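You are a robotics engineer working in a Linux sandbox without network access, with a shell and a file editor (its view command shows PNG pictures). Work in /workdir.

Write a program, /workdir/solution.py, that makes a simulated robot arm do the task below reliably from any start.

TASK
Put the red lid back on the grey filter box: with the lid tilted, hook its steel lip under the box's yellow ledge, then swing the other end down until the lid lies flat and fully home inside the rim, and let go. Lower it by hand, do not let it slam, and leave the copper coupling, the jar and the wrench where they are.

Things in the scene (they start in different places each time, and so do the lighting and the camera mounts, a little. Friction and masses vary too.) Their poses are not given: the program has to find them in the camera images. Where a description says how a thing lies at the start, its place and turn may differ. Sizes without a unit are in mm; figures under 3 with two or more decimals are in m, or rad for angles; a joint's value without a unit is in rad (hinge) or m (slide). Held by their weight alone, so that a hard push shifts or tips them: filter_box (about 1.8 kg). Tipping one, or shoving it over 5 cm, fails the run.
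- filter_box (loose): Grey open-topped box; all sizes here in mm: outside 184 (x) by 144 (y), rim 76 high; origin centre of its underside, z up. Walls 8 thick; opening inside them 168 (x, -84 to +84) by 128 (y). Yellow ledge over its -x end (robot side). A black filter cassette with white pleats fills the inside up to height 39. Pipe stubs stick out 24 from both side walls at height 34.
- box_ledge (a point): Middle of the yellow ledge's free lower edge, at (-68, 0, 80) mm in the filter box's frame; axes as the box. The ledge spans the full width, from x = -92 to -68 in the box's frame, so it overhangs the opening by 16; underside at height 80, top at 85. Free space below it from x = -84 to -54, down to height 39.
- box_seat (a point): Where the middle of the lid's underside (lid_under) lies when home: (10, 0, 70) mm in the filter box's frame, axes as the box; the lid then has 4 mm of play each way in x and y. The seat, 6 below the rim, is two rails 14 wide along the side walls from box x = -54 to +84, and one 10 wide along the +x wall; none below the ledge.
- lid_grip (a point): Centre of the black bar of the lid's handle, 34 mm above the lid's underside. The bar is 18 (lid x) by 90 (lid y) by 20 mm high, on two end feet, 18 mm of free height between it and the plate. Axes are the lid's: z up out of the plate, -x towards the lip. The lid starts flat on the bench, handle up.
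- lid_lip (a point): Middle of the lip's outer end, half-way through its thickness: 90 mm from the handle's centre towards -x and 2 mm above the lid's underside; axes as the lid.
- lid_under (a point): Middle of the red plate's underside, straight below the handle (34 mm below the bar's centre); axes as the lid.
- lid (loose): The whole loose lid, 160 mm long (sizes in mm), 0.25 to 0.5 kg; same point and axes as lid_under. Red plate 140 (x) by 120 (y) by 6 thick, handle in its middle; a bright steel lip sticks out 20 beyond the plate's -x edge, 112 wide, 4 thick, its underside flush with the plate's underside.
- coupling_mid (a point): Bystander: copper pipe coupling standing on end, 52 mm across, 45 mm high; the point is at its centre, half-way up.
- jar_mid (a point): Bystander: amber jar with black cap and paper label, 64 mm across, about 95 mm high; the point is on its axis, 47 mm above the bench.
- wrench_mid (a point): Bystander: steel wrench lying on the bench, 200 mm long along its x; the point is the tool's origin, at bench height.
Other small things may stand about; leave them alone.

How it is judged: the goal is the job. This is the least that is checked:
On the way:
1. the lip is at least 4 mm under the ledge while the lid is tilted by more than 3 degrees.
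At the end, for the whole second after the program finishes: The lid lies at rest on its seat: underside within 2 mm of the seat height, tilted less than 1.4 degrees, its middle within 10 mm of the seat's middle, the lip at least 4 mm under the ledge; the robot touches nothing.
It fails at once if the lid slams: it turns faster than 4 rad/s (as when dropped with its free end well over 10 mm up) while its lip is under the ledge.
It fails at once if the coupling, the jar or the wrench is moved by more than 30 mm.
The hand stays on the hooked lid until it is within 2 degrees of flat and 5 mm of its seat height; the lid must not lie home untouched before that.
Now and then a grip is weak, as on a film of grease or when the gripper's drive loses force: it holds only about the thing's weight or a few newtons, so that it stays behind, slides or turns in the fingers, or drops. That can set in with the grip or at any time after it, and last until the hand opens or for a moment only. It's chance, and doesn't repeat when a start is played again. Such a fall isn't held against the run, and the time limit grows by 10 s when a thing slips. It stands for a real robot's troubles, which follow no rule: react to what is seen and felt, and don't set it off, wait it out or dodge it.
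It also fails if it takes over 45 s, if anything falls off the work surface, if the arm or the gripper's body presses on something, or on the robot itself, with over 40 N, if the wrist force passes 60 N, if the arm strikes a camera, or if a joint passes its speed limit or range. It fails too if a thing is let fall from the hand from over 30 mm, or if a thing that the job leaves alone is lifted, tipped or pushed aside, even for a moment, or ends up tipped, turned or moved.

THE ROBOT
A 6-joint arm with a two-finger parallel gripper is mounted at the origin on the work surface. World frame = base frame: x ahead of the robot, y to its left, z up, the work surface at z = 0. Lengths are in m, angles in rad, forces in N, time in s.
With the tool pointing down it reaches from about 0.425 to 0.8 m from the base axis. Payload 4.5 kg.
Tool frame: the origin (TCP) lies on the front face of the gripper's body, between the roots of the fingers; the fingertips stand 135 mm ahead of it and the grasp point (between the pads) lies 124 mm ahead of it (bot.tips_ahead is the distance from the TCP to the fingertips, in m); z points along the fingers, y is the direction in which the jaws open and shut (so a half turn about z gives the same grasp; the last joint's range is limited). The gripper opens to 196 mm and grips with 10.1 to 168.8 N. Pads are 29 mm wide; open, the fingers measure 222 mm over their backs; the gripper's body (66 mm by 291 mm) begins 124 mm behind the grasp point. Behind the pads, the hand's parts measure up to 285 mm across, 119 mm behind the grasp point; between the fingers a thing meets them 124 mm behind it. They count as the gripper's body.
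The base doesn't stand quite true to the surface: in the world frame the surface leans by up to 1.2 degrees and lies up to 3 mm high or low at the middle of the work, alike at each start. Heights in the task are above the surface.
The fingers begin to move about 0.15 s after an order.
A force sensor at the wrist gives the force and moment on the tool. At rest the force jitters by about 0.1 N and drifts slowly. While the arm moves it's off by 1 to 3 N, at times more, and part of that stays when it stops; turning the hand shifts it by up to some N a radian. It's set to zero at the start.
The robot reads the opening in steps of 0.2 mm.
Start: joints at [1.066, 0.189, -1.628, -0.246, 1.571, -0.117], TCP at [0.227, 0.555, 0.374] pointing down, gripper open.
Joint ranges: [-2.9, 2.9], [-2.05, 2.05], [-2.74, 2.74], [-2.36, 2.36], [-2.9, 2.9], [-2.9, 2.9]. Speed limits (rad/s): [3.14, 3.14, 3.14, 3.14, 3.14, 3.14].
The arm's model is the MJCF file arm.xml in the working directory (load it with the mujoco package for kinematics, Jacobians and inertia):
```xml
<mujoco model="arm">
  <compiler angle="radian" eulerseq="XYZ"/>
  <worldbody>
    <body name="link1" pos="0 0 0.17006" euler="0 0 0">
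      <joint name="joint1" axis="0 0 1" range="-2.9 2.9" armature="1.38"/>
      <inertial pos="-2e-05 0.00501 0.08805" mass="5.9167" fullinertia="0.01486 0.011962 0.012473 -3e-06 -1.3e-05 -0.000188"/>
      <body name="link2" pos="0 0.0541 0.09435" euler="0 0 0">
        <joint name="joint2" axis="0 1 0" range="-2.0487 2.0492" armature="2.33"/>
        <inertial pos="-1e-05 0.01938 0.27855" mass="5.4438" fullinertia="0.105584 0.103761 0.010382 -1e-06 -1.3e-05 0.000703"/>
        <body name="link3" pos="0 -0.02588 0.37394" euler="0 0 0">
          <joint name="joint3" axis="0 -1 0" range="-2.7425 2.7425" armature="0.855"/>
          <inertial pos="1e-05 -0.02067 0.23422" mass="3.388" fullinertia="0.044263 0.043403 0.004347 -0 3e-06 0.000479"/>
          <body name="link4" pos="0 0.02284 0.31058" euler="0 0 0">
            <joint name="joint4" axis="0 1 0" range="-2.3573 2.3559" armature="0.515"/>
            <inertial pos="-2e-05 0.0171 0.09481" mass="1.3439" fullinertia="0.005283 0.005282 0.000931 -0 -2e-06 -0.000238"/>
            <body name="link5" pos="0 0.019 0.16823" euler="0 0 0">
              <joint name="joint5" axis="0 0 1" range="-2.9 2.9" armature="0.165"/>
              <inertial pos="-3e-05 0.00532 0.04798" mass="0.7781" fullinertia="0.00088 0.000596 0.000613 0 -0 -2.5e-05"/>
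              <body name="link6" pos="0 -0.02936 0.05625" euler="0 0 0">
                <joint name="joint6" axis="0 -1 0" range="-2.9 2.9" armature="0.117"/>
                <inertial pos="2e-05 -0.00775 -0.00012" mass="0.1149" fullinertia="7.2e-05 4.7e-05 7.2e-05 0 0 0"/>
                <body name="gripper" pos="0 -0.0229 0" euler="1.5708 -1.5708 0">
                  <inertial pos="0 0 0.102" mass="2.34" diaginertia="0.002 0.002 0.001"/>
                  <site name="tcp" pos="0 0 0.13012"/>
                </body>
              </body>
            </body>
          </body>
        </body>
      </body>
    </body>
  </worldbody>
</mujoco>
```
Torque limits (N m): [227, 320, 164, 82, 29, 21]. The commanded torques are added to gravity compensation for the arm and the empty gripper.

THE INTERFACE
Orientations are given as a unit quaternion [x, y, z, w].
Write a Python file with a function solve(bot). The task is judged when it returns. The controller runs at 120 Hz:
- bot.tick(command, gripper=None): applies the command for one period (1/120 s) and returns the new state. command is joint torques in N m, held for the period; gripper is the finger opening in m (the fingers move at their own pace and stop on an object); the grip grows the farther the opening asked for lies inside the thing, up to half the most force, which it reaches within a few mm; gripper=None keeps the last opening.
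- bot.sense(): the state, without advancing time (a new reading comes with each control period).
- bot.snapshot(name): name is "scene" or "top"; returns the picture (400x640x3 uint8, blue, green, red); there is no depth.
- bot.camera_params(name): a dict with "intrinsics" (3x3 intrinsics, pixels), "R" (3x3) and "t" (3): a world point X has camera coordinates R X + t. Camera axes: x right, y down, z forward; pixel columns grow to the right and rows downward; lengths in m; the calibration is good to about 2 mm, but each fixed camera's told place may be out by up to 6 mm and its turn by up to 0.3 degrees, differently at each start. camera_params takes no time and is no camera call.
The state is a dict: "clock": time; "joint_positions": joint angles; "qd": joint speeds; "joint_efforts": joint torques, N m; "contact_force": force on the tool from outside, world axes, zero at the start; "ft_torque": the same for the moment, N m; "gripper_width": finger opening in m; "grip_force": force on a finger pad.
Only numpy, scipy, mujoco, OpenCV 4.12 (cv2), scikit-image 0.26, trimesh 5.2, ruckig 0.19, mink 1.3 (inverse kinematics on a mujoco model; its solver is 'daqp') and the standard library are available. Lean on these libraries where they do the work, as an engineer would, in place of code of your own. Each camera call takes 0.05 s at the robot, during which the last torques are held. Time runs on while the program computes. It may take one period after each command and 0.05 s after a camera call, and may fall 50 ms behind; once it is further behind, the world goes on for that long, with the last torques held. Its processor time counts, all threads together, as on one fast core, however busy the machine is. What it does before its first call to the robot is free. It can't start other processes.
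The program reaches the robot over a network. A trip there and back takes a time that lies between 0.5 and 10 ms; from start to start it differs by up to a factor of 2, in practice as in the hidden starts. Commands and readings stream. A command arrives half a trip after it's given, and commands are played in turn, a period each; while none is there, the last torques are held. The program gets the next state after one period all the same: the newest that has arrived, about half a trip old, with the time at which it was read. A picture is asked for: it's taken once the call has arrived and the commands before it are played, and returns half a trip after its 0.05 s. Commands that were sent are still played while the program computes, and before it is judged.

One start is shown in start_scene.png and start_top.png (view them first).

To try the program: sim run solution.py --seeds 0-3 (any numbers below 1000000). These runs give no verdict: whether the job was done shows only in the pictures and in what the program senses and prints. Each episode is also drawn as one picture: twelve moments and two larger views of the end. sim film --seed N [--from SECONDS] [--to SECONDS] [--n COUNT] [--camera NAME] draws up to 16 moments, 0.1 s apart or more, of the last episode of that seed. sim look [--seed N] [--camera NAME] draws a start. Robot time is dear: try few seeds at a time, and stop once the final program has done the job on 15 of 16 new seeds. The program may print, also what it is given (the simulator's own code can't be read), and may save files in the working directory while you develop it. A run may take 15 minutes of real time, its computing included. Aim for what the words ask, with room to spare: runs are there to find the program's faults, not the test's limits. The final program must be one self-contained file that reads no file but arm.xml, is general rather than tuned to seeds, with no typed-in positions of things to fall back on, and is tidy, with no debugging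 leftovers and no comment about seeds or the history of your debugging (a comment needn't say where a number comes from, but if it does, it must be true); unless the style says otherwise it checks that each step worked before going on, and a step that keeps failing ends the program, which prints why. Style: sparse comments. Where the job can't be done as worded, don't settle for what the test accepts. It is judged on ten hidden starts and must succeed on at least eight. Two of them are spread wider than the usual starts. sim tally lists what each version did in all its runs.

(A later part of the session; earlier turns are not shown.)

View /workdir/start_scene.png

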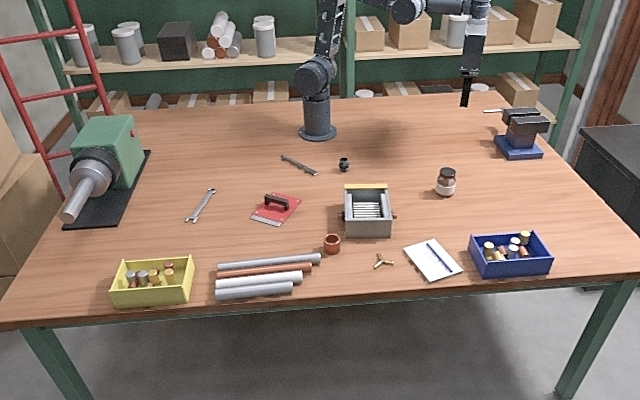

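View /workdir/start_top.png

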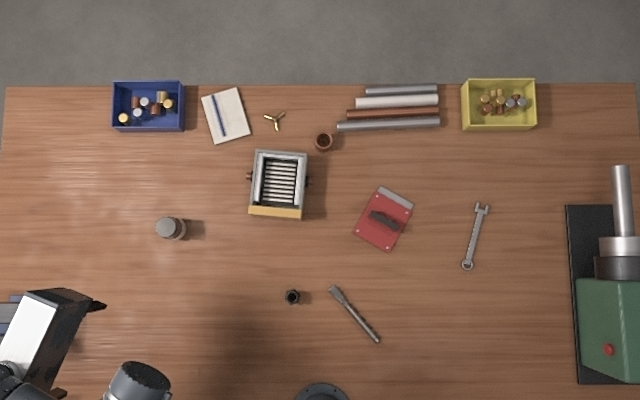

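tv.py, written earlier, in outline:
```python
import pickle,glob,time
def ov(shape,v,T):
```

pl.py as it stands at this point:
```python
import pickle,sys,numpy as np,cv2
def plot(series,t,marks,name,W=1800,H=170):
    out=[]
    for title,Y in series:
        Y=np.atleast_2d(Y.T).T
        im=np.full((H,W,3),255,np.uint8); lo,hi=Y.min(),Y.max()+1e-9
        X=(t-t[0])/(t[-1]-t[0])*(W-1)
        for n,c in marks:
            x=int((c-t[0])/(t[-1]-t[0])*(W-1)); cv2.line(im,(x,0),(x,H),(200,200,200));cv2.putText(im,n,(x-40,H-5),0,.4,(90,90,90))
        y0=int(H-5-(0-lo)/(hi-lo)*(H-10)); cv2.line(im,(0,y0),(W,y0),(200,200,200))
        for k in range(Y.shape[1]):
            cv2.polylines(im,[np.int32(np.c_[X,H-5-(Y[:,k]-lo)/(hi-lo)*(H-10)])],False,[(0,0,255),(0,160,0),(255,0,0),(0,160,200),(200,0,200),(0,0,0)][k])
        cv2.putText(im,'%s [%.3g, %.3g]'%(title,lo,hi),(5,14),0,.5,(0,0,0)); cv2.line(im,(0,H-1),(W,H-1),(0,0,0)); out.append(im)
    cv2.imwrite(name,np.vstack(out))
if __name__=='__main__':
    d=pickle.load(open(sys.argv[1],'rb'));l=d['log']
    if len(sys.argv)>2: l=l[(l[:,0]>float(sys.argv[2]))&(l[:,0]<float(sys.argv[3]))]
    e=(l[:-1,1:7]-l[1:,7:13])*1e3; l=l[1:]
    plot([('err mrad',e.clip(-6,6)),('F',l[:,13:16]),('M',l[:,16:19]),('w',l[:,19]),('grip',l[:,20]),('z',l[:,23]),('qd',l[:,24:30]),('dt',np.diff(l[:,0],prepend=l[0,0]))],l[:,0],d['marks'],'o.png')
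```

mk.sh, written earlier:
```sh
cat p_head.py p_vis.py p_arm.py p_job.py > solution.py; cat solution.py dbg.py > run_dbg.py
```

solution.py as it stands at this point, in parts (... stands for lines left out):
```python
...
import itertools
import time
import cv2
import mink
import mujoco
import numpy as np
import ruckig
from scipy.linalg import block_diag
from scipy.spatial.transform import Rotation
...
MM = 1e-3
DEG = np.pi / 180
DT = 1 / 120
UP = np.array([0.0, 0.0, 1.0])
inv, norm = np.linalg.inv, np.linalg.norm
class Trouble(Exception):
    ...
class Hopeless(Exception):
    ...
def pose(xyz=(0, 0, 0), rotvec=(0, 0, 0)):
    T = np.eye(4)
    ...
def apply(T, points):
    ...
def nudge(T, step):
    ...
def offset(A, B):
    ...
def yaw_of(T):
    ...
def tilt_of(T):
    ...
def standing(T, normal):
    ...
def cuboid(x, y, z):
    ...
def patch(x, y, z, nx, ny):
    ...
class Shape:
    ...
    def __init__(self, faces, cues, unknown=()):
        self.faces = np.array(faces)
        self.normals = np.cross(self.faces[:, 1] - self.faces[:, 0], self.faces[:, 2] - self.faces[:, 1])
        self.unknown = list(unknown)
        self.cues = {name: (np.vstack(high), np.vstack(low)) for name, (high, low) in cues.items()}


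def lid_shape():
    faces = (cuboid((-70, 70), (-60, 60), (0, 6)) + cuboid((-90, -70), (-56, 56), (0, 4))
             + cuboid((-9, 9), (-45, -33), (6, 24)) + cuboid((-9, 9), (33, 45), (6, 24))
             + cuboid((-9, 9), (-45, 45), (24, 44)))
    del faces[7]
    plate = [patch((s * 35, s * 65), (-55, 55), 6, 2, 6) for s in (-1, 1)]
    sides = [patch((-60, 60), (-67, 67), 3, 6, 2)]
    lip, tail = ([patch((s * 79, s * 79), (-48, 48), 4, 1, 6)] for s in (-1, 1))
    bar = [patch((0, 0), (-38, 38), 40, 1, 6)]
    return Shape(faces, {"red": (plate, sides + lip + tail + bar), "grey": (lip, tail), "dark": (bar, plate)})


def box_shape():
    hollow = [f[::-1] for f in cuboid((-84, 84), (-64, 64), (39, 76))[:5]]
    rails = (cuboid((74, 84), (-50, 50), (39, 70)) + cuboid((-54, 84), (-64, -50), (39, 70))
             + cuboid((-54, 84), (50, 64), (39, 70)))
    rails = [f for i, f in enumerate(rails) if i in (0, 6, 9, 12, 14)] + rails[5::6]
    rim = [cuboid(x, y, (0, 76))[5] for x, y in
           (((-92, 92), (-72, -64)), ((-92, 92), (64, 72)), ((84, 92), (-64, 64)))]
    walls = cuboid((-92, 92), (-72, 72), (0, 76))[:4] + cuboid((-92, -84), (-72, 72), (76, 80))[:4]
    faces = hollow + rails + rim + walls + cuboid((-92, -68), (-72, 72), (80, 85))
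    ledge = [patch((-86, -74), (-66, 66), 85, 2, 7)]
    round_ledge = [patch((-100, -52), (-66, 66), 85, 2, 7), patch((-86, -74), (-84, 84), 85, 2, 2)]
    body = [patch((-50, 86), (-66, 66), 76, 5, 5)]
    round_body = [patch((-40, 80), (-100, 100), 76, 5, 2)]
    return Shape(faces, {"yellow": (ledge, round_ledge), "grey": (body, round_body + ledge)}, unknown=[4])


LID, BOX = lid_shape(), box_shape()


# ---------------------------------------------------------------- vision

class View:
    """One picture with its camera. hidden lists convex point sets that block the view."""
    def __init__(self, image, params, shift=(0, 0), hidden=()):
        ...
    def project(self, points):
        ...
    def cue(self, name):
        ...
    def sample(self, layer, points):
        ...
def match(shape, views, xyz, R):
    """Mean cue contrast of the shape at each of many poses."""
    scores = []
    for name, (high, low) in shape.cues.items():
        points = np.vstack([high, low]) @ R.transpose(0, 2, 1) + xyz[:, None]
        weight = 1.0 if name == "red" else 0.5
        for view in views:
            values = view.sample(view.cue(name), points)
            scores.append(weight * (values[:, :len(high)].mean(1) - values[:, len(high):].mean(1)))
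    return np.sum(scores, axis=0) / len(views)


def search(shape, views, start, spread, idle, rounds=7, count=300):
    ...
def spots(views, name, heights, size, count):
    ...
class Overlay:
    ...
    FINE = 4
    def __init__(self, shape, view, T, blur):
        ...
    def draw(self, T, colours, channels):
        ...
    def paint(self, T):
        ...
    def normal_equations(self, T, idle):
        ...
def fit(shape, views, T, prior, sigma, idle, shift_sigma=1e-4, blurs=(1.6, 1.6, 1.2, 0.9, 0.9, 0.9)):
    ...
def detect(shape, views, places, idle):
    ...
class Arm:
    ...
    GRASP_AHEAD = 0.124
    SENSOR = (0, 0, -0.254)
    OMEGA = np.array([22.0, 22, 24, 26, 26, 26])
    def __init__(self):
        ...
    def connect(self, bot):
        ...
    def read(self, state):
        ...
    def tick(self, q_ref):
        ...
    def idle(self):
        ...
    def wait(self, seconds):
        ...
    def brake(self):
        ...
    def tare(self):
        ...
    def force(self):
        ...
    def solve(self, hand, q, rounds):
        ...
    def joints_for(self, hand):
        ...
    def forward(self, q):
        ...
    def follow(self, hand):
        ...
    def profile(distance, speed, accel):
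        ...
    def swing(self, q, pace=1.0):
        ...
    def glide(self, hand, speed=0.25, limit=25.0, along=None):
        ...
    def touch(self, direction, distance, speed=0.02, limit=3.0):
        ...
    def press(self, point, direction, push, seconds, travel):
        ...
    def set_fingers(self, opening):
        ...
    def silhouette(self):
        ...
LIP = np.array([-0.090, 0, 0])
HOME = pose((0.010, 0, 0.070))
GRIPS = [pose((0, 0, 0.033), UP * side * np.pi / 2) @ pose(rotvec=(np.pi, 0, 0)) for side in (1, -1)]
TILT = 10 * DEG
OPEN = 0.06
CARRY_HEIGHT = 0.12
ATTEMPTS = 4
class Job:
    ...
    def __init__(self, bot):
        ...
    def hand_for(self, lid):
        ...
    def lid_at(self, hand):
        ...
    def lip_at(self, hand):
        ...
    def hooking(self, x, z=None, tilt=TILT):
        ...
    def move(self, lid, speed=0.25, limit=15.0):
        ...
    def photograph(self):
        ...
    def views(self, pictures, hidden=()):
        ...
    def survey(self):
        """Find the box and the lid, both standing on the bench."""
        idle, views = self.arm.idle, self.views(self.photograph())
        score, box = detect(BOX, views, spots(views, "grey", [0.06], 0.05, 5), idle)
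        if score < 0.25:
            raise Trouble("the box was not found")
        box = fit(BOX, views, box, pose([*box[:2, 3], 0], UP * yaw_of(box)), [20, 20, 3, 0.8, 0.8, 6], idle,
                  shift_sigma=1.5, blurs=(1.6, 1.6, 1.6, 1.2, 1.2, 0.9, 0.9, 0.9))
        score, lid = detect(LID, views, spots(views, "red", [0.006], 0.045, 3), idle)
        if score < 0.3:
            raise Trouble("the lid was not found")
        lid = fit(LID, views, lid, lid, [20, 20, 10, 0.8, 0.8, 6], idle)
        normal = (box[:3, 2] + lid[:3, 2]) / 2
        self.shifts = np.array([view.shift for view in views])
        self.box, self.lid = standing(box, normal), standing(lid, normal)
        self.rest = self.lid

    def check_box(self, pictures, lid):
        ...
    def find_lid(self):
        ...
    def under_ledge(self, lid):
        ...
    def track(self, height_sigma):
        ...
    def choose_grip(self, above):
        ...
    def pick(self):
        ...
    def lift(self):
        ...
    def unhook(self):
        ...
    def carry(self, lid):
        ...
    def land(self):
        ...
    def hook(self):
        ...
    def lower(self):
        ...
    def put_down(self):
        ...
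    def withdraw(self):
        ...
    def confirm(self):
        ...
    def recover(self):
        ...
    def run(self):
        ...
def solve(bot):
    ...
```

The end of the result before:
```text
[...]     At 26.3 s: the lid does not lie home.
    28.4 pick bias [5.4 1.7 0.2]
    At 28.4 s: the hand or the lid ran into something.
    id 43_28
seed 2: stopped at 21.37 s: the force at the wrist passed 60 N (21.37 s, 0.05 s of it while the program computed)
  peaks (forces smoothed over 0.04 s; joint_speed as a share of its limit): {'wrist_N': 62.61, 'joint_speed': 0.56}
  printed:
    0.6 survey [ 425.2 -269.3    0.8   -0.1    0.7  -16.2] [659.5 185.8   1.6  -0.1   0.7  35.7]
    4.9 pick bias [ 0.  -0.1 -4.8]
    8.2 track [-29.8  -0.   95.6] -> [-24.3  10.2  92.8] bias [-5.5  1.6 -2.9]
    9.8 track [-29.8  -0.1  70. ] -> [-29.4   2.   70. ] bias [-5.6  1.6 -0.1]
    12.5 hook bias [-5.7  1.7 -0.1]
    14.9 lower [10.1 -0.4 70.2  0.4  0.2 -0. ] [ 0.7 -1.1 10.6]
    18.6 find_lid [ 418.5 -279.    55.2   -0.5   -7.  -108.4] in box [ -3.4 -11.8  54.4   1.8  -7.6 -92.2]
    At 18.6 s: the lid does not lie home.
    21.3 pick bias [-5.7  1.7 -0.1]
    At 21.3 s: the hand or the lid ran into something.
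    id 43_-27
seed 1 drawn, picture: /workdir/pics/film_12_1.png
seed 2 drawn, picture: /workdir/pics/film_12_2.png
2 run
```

```bash
cd /workdir; cat > show.py <<'E'
import sys
from tv import *
rows=[]
for f in sys.argv[1:]:
    d=pickle.load(open(f,'rb')); r=[]
    for p in d['pics']:
        if 'lid' in p:
            r.append(np.hstack([ov(LID,View(p['ims'][i],d['p'][i],d['sh'][i]),p['lid']) for i in(0,1)]))
    rows+=r
if len(rows)%2: rows.append(rows[0]*0)
cv2.imwrite('o.png',np.vstack([np.hstack(rows[i:i+2]) for i in range(0,len(rows),2)]))
E
python show.py data/r_43_28.pkl data/r_43_-27.pkl; python pl.py data/r_43_-27.pkl 6 16; cp o.png o2.png;python show.py data/r_43_28.pkl data/r_43_-27.pkl
```

View /workdir/o.png

View /workdir/o2.png

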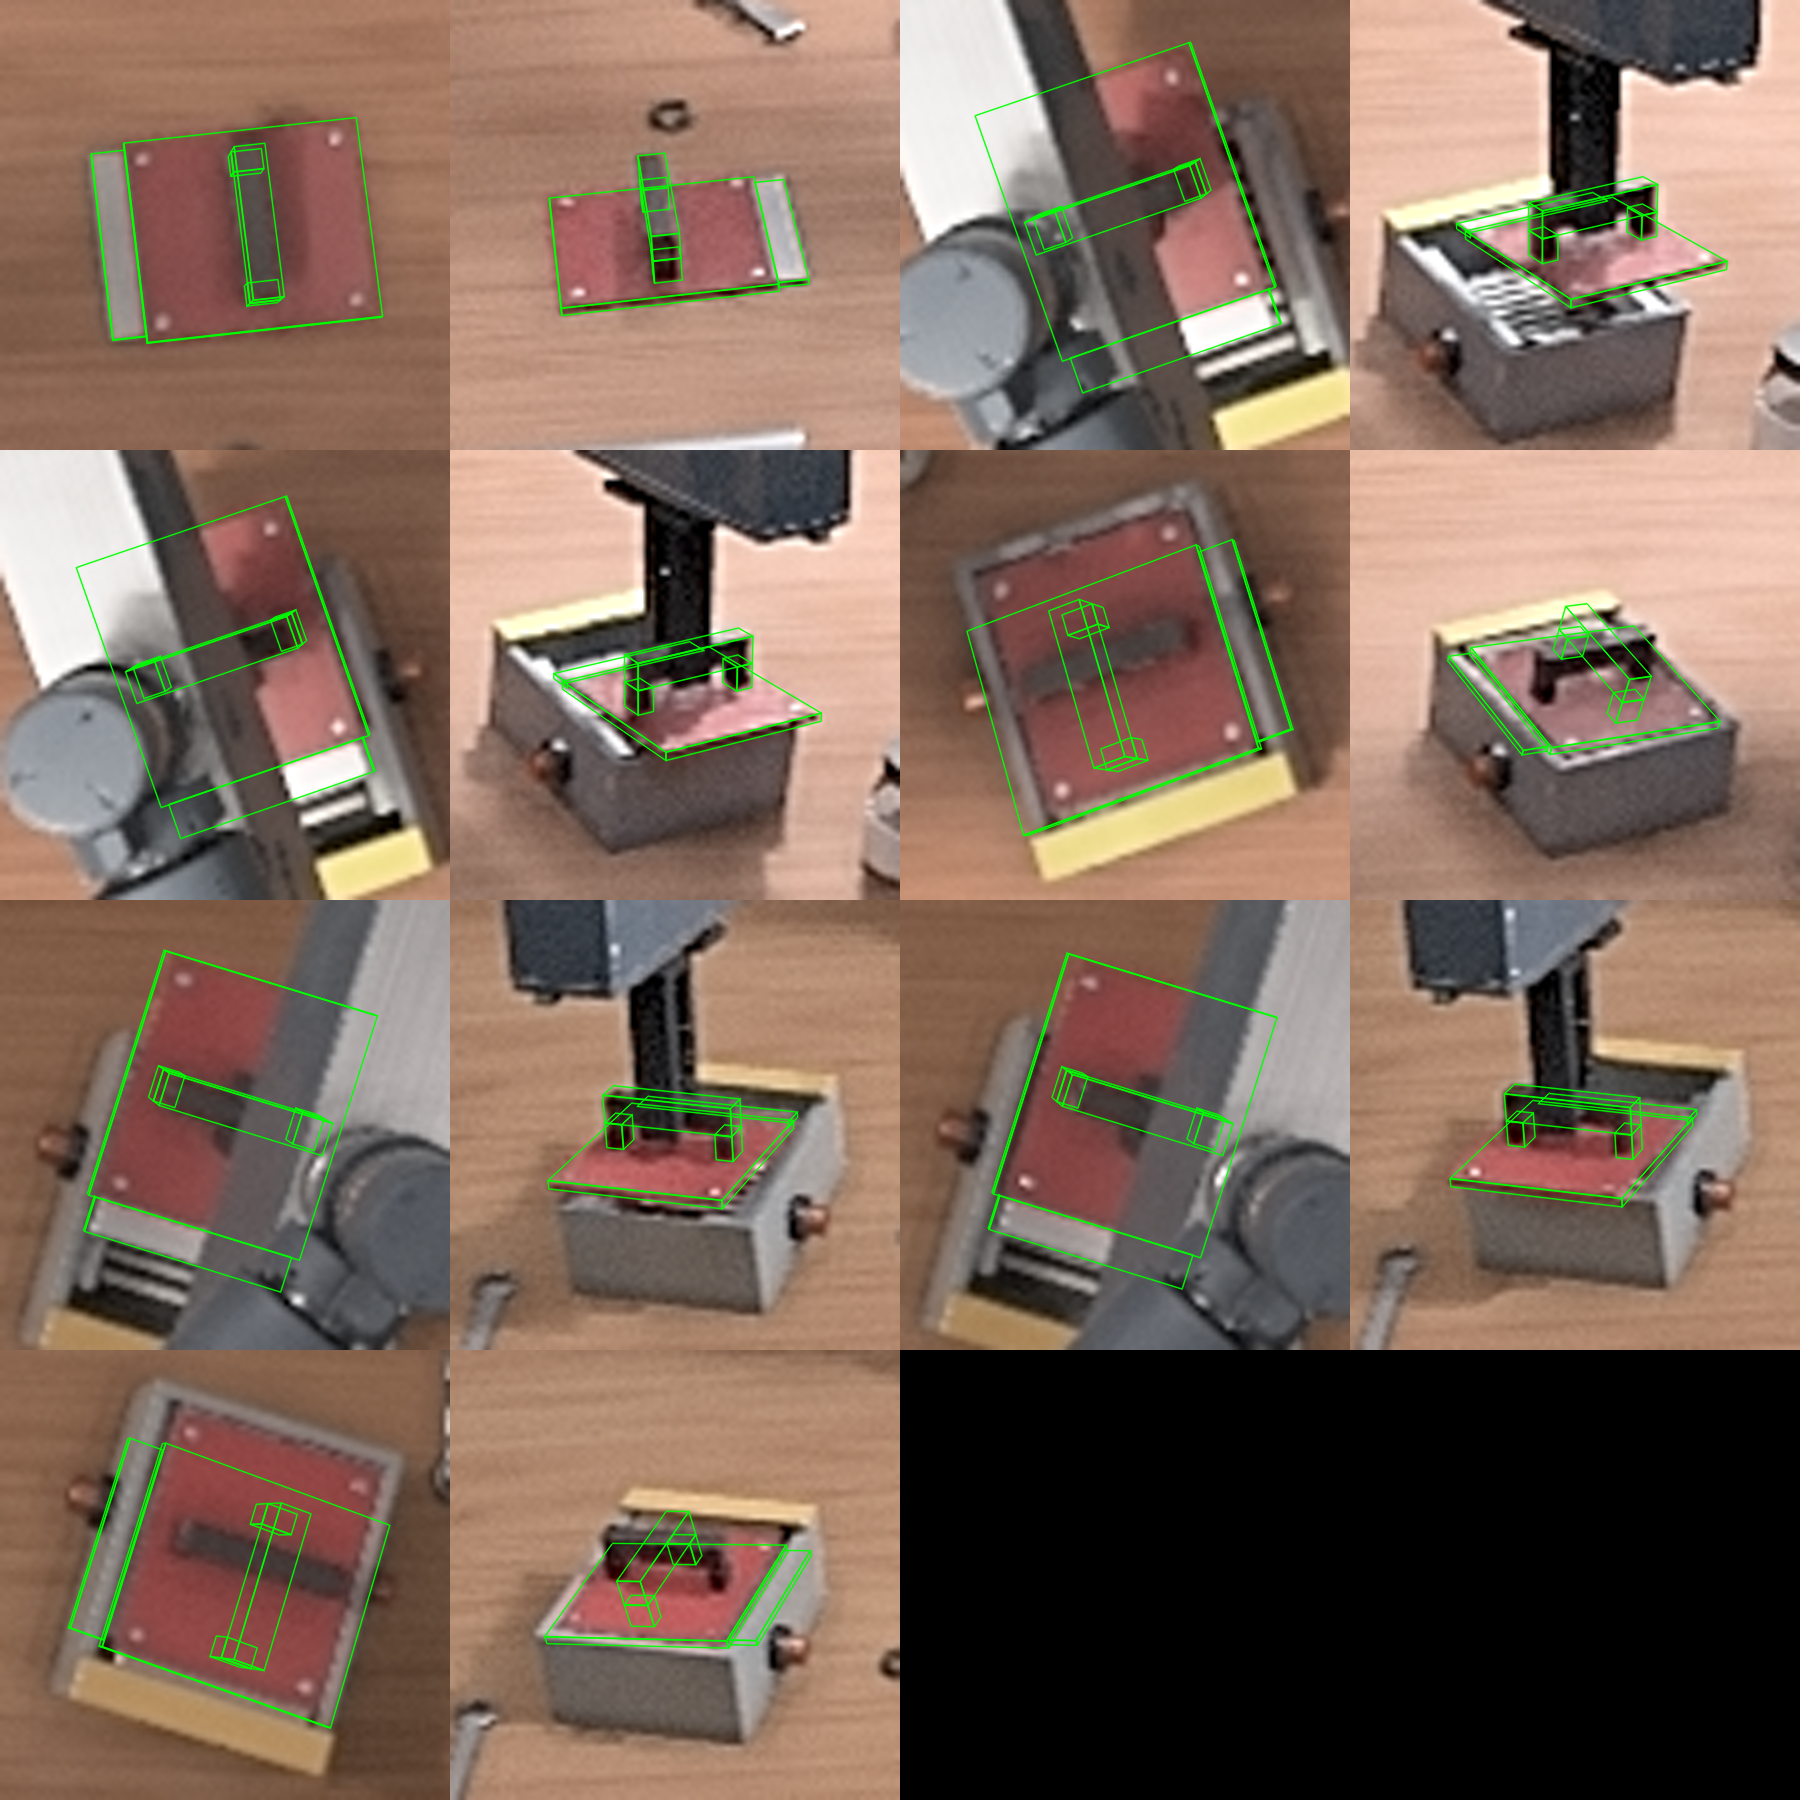

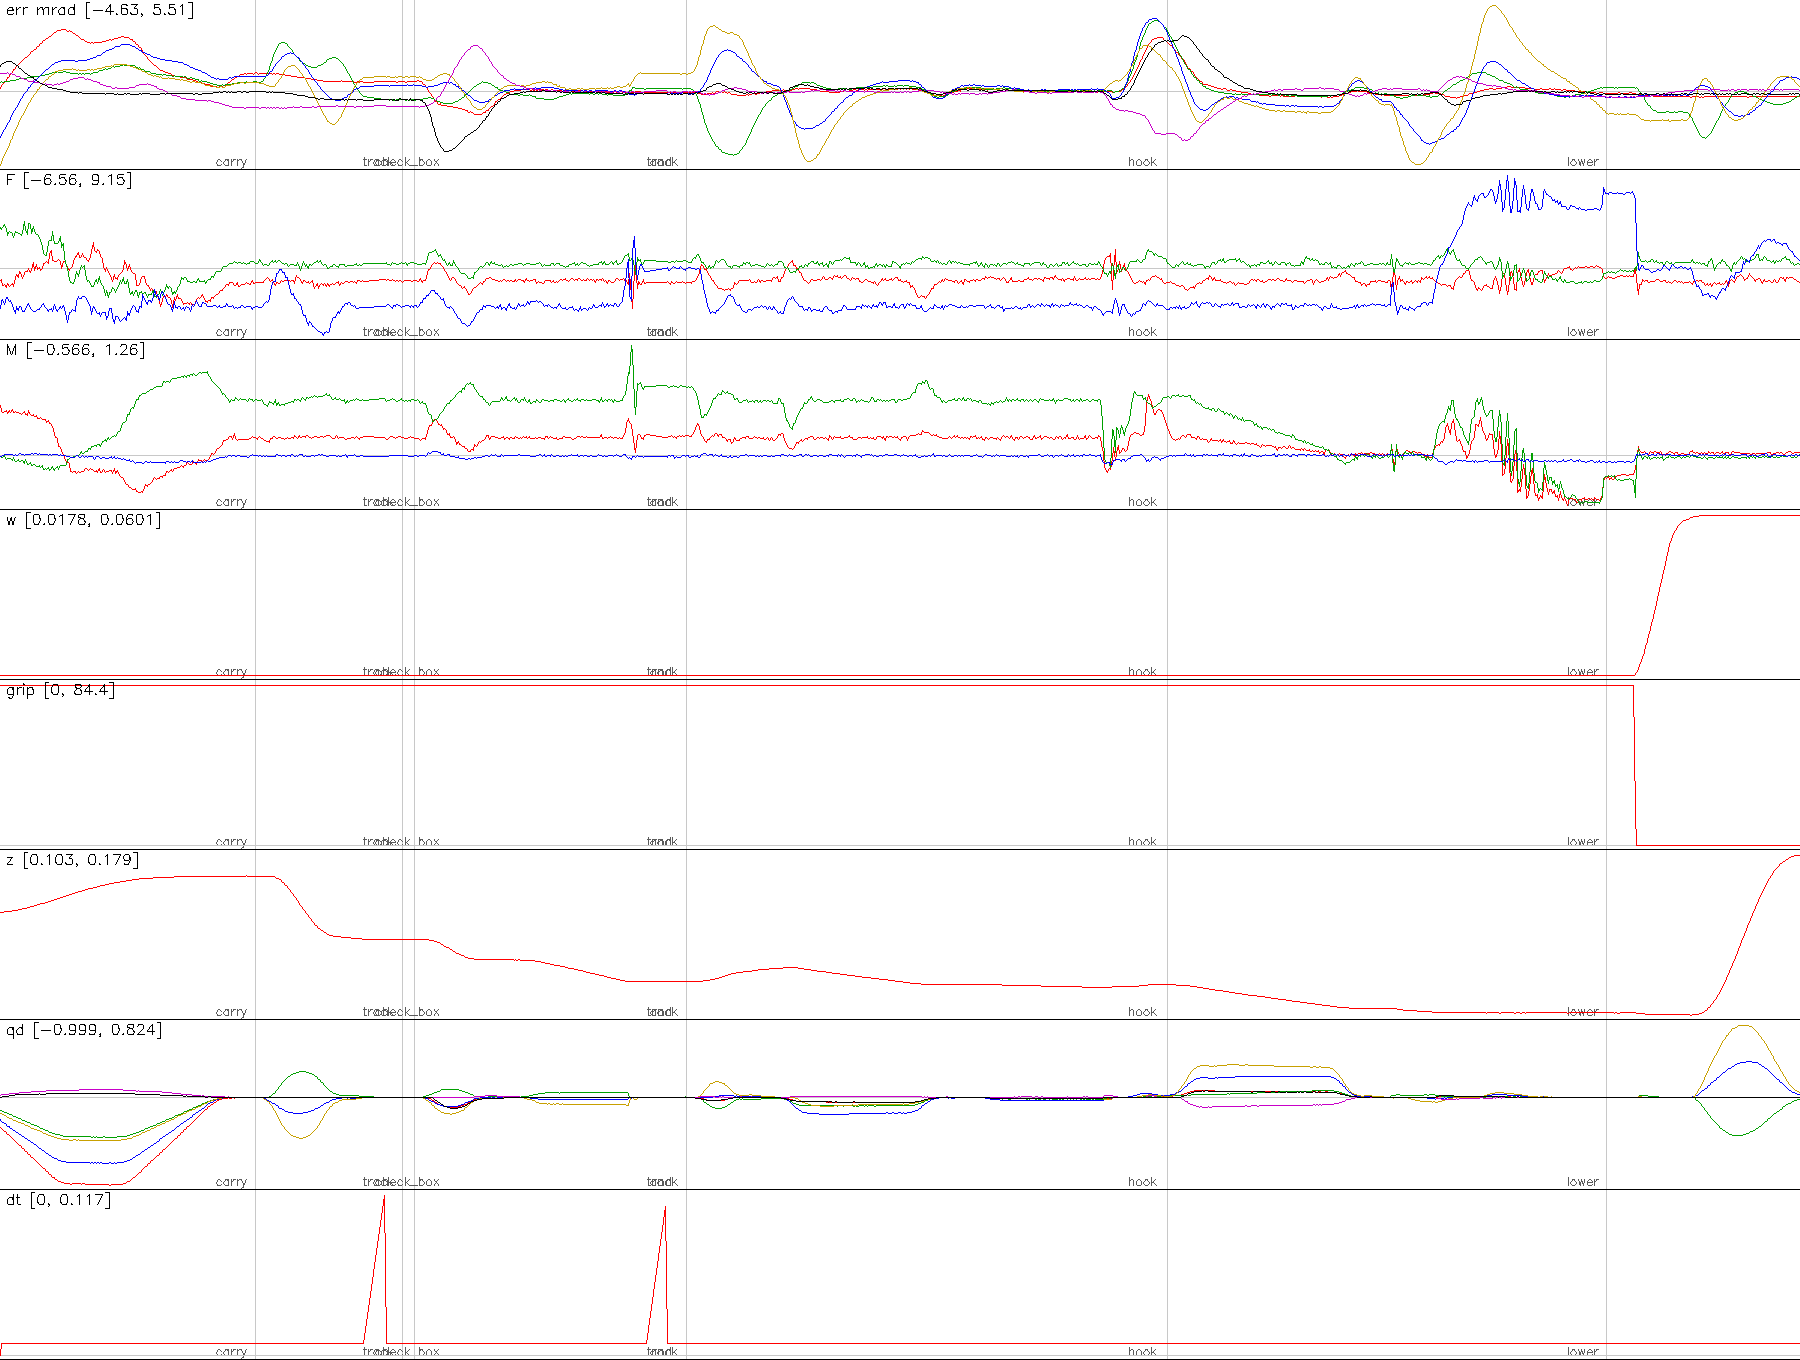

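```bash
cd /workdir; cat > fr.py <<'E'
import pickle,glob,numpy as np,mujoco
from scipy.signal import savgol_filter as sg
np.set_printoptions(precision=2,suppress=True)
m=mujoco.MjModel.from_xml_path('arm.xml');D=mujoco.MjData(m)
for f in glob.glob('data/r_*'):
    d=pickle.load(open(f,'rb'));l=d['log']; qd=l[:,24:30]; qdd=sg(qd,11,2,deriv=1,delta=1/120,axis=0); R=[]
    for k in range(len(l)):
        D.qpos[:]=l[k,7:13];D.qvel[:]=qd[k];D.qacc[:]=qdd[k];mujoco.mj_inverse(m,D);R.append(l[k,30:36]-D.qfrc_inverse)
    R=np.array(R); print(f)
    for j in range(6):
        ok=(abs(qd[:,j])>.01)&(l[:,20]<1)&(np.linalg.norm(l[:,13:16],axis=1)<5)
        A=np.c_[np.sign(qd[ok,j]),qd[ok,j],np.ones(ok.sum()),qdd[ok,j]]
        if ok.sum()>10:
            c=np.linalg.lstsq(A,R[ok,j],rcond=None)[0];print(j,ok.sum(),c,np.std(R[ok,j]-A@c).round(2))
E
python fr.py
python - <<'E'
s=open('/workdir/p_vis.py').read()
a=s.index("    plate = [patch((s * 35"); b=s.index("def box_shape")
s=s[:a]+'''    plate = [patch((s * 32, s * 64), (-54, 54), 6, 3, 7) for s in (-1, 1)] + [patch((-12, 12), (-55, 55), 6, 2, 2)]
    sides = [patch((-60, 60), (-67, 67), 3, 7, 2)]
    lip, tail = ([patch((s * 79, s * 79), (-48, 48), 4, 1, 7)] for s in (-1, 1))
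    bar = [patch((0, 0), (-38, 38), 40, 1, 7)]
    cues = [("red", 1.0, plate, sides + lip + tail), ("red", 0.5, plate, bar), ("dark", 0.5, bar, plate)]
    return Shape(faces, cues + [("grey", 0.5, lip, tail)] * with_lip_cue)


'''+s[b:]
s=s.replace("def lid_shape():","def lid_shape(with_lip_cue):")
s=s.replace('''        self.cues = {name: (np.vstack(high), np.vstack(low)) for name, (high, low) in cues.items()}''','''        self.cues = [(name, weight, np.vstack(high), np.vstack(low)) for name, weight, high, low in cues]''')
s=s.replace('''    return Shape(faces, {"yellow": (ledge, round_ledge), "grey": (body, round_body + ledge)}, unknown=[4])''','''    return Shape(faces, [("yellow", 0.5, ledge, round_ledge), ("grey", 0.5, body, round_body + ledge)], unknown=[4])''')
s=s.replace("LID, BOX = lid_shape(), box_shape()","# Near the box its grey rim would pass for the lip, so the lip's colour is a cue only at the start.\nLID_ON_BENCH, LID, BOX = lid_shape(True), lid_shape(False), box_shape()")
s=s.replace("for name, (high, low) in shape.cues.items():","for name, weight, high, low in shape.cues:").replace('''        weight = 1.0 if name == "red" else 0.5\n''','')
open('/workdir/p_vis.py','w').write(s)
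s=open('/workdir/p_job.py').read()
s=s.replace("detect(LID, views","detect(LID_ON_BENCH, views")
open('/workdir/p_job.py','w').write(s)
E
sh mk.sh; cat > replay.py <<'E'
import sys,pickle,glob
exec(open('solution.py').read())
np.set_printoptions(precision=1,suppress=True,linewidth=150)
def sh(T): return np.r_[T[:3,3]*1e3,T[:2,2]/DEG,yaw_of(T)/DEG]
class A:
    def idle(s):pass
    def silhouette(s): return s.sil
def job(d,p):
    j=Job.__new__(Job); j.arm=A(); j.arm.sil=p['sil']; j.cameras=dict(zip(('top','scene'),d['p'])); j.shifts=d['sh']; j.bias=p['bias']; j.box=p['box']; j.lid=p['last']; j.photograph=lambda:p['ims']; return j
if __name__=='__main__':
  for f in sys.argv[1:] or sorted(glob.glob('data/r_*')):
    d=pickle.load(open(f,'rb'))
    for p in d['pics'][1:]:
        if p['hand'][2,3]>.2:
            j=job(d,p);t=time.process_time(); j.find_lid(); print(f,p['t'],sh(inv(j.box)@j.lid),'' if j.box is p['box'] else sh(inv(p['box'])@j.box),'%.2f'%(time.process_time()-t))
E
export OMP_NUM_THREADS=1 OPENBLAS_NUM_THREADS=1; python replay.py
```

```text
data/r_43_-27.pkl
0 646 [ 2.32  0.7   0.16 -0.61] 0.18
1 922 [ 5.24  2.67  0.11 -1.04] 0.88
2 882 [ 1.85  1.46 -0.01 -0.55] 0.58
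3 940 [ 0.97  0.21 -0.01 -0.11] 0.24
4 365 [ 0.35 -0.05  0.02  0.06] 0.02
5 427 [ 0.28  0.09 -0.   -0.01] 0.02
data/r_43_28.pkl
0 880 [ 2.34  0.68  0.16 -0.61] 0.17
1 1339 [ 5.23  2.42  0.09 -0.82] 0.77
2 1345 [ 1.9   1.04  0.03 -0.43] 0.44
3 1443 [ 0.93  0.39 -0.01 -0.09] 0.18
4 158 [0.29 1.1  0.05 0.02] 0.08
5 382 [ 0.28  0.1  -0.   -0.01] 0.02
data/r_43_-27.pkl 18.1833 [11.5 -3.4 69.8 -2.7 -3.   0.5]  0.42
data/r_43_28.pkl 8.4833 [  18.5 -430.8   -0.5   -0.5    0.5 -102.7]  0.40
data/r_43_28.pkl 25.825 [12.7  0.7 71.6 -1.9  2.  -0.5]  0.43
```

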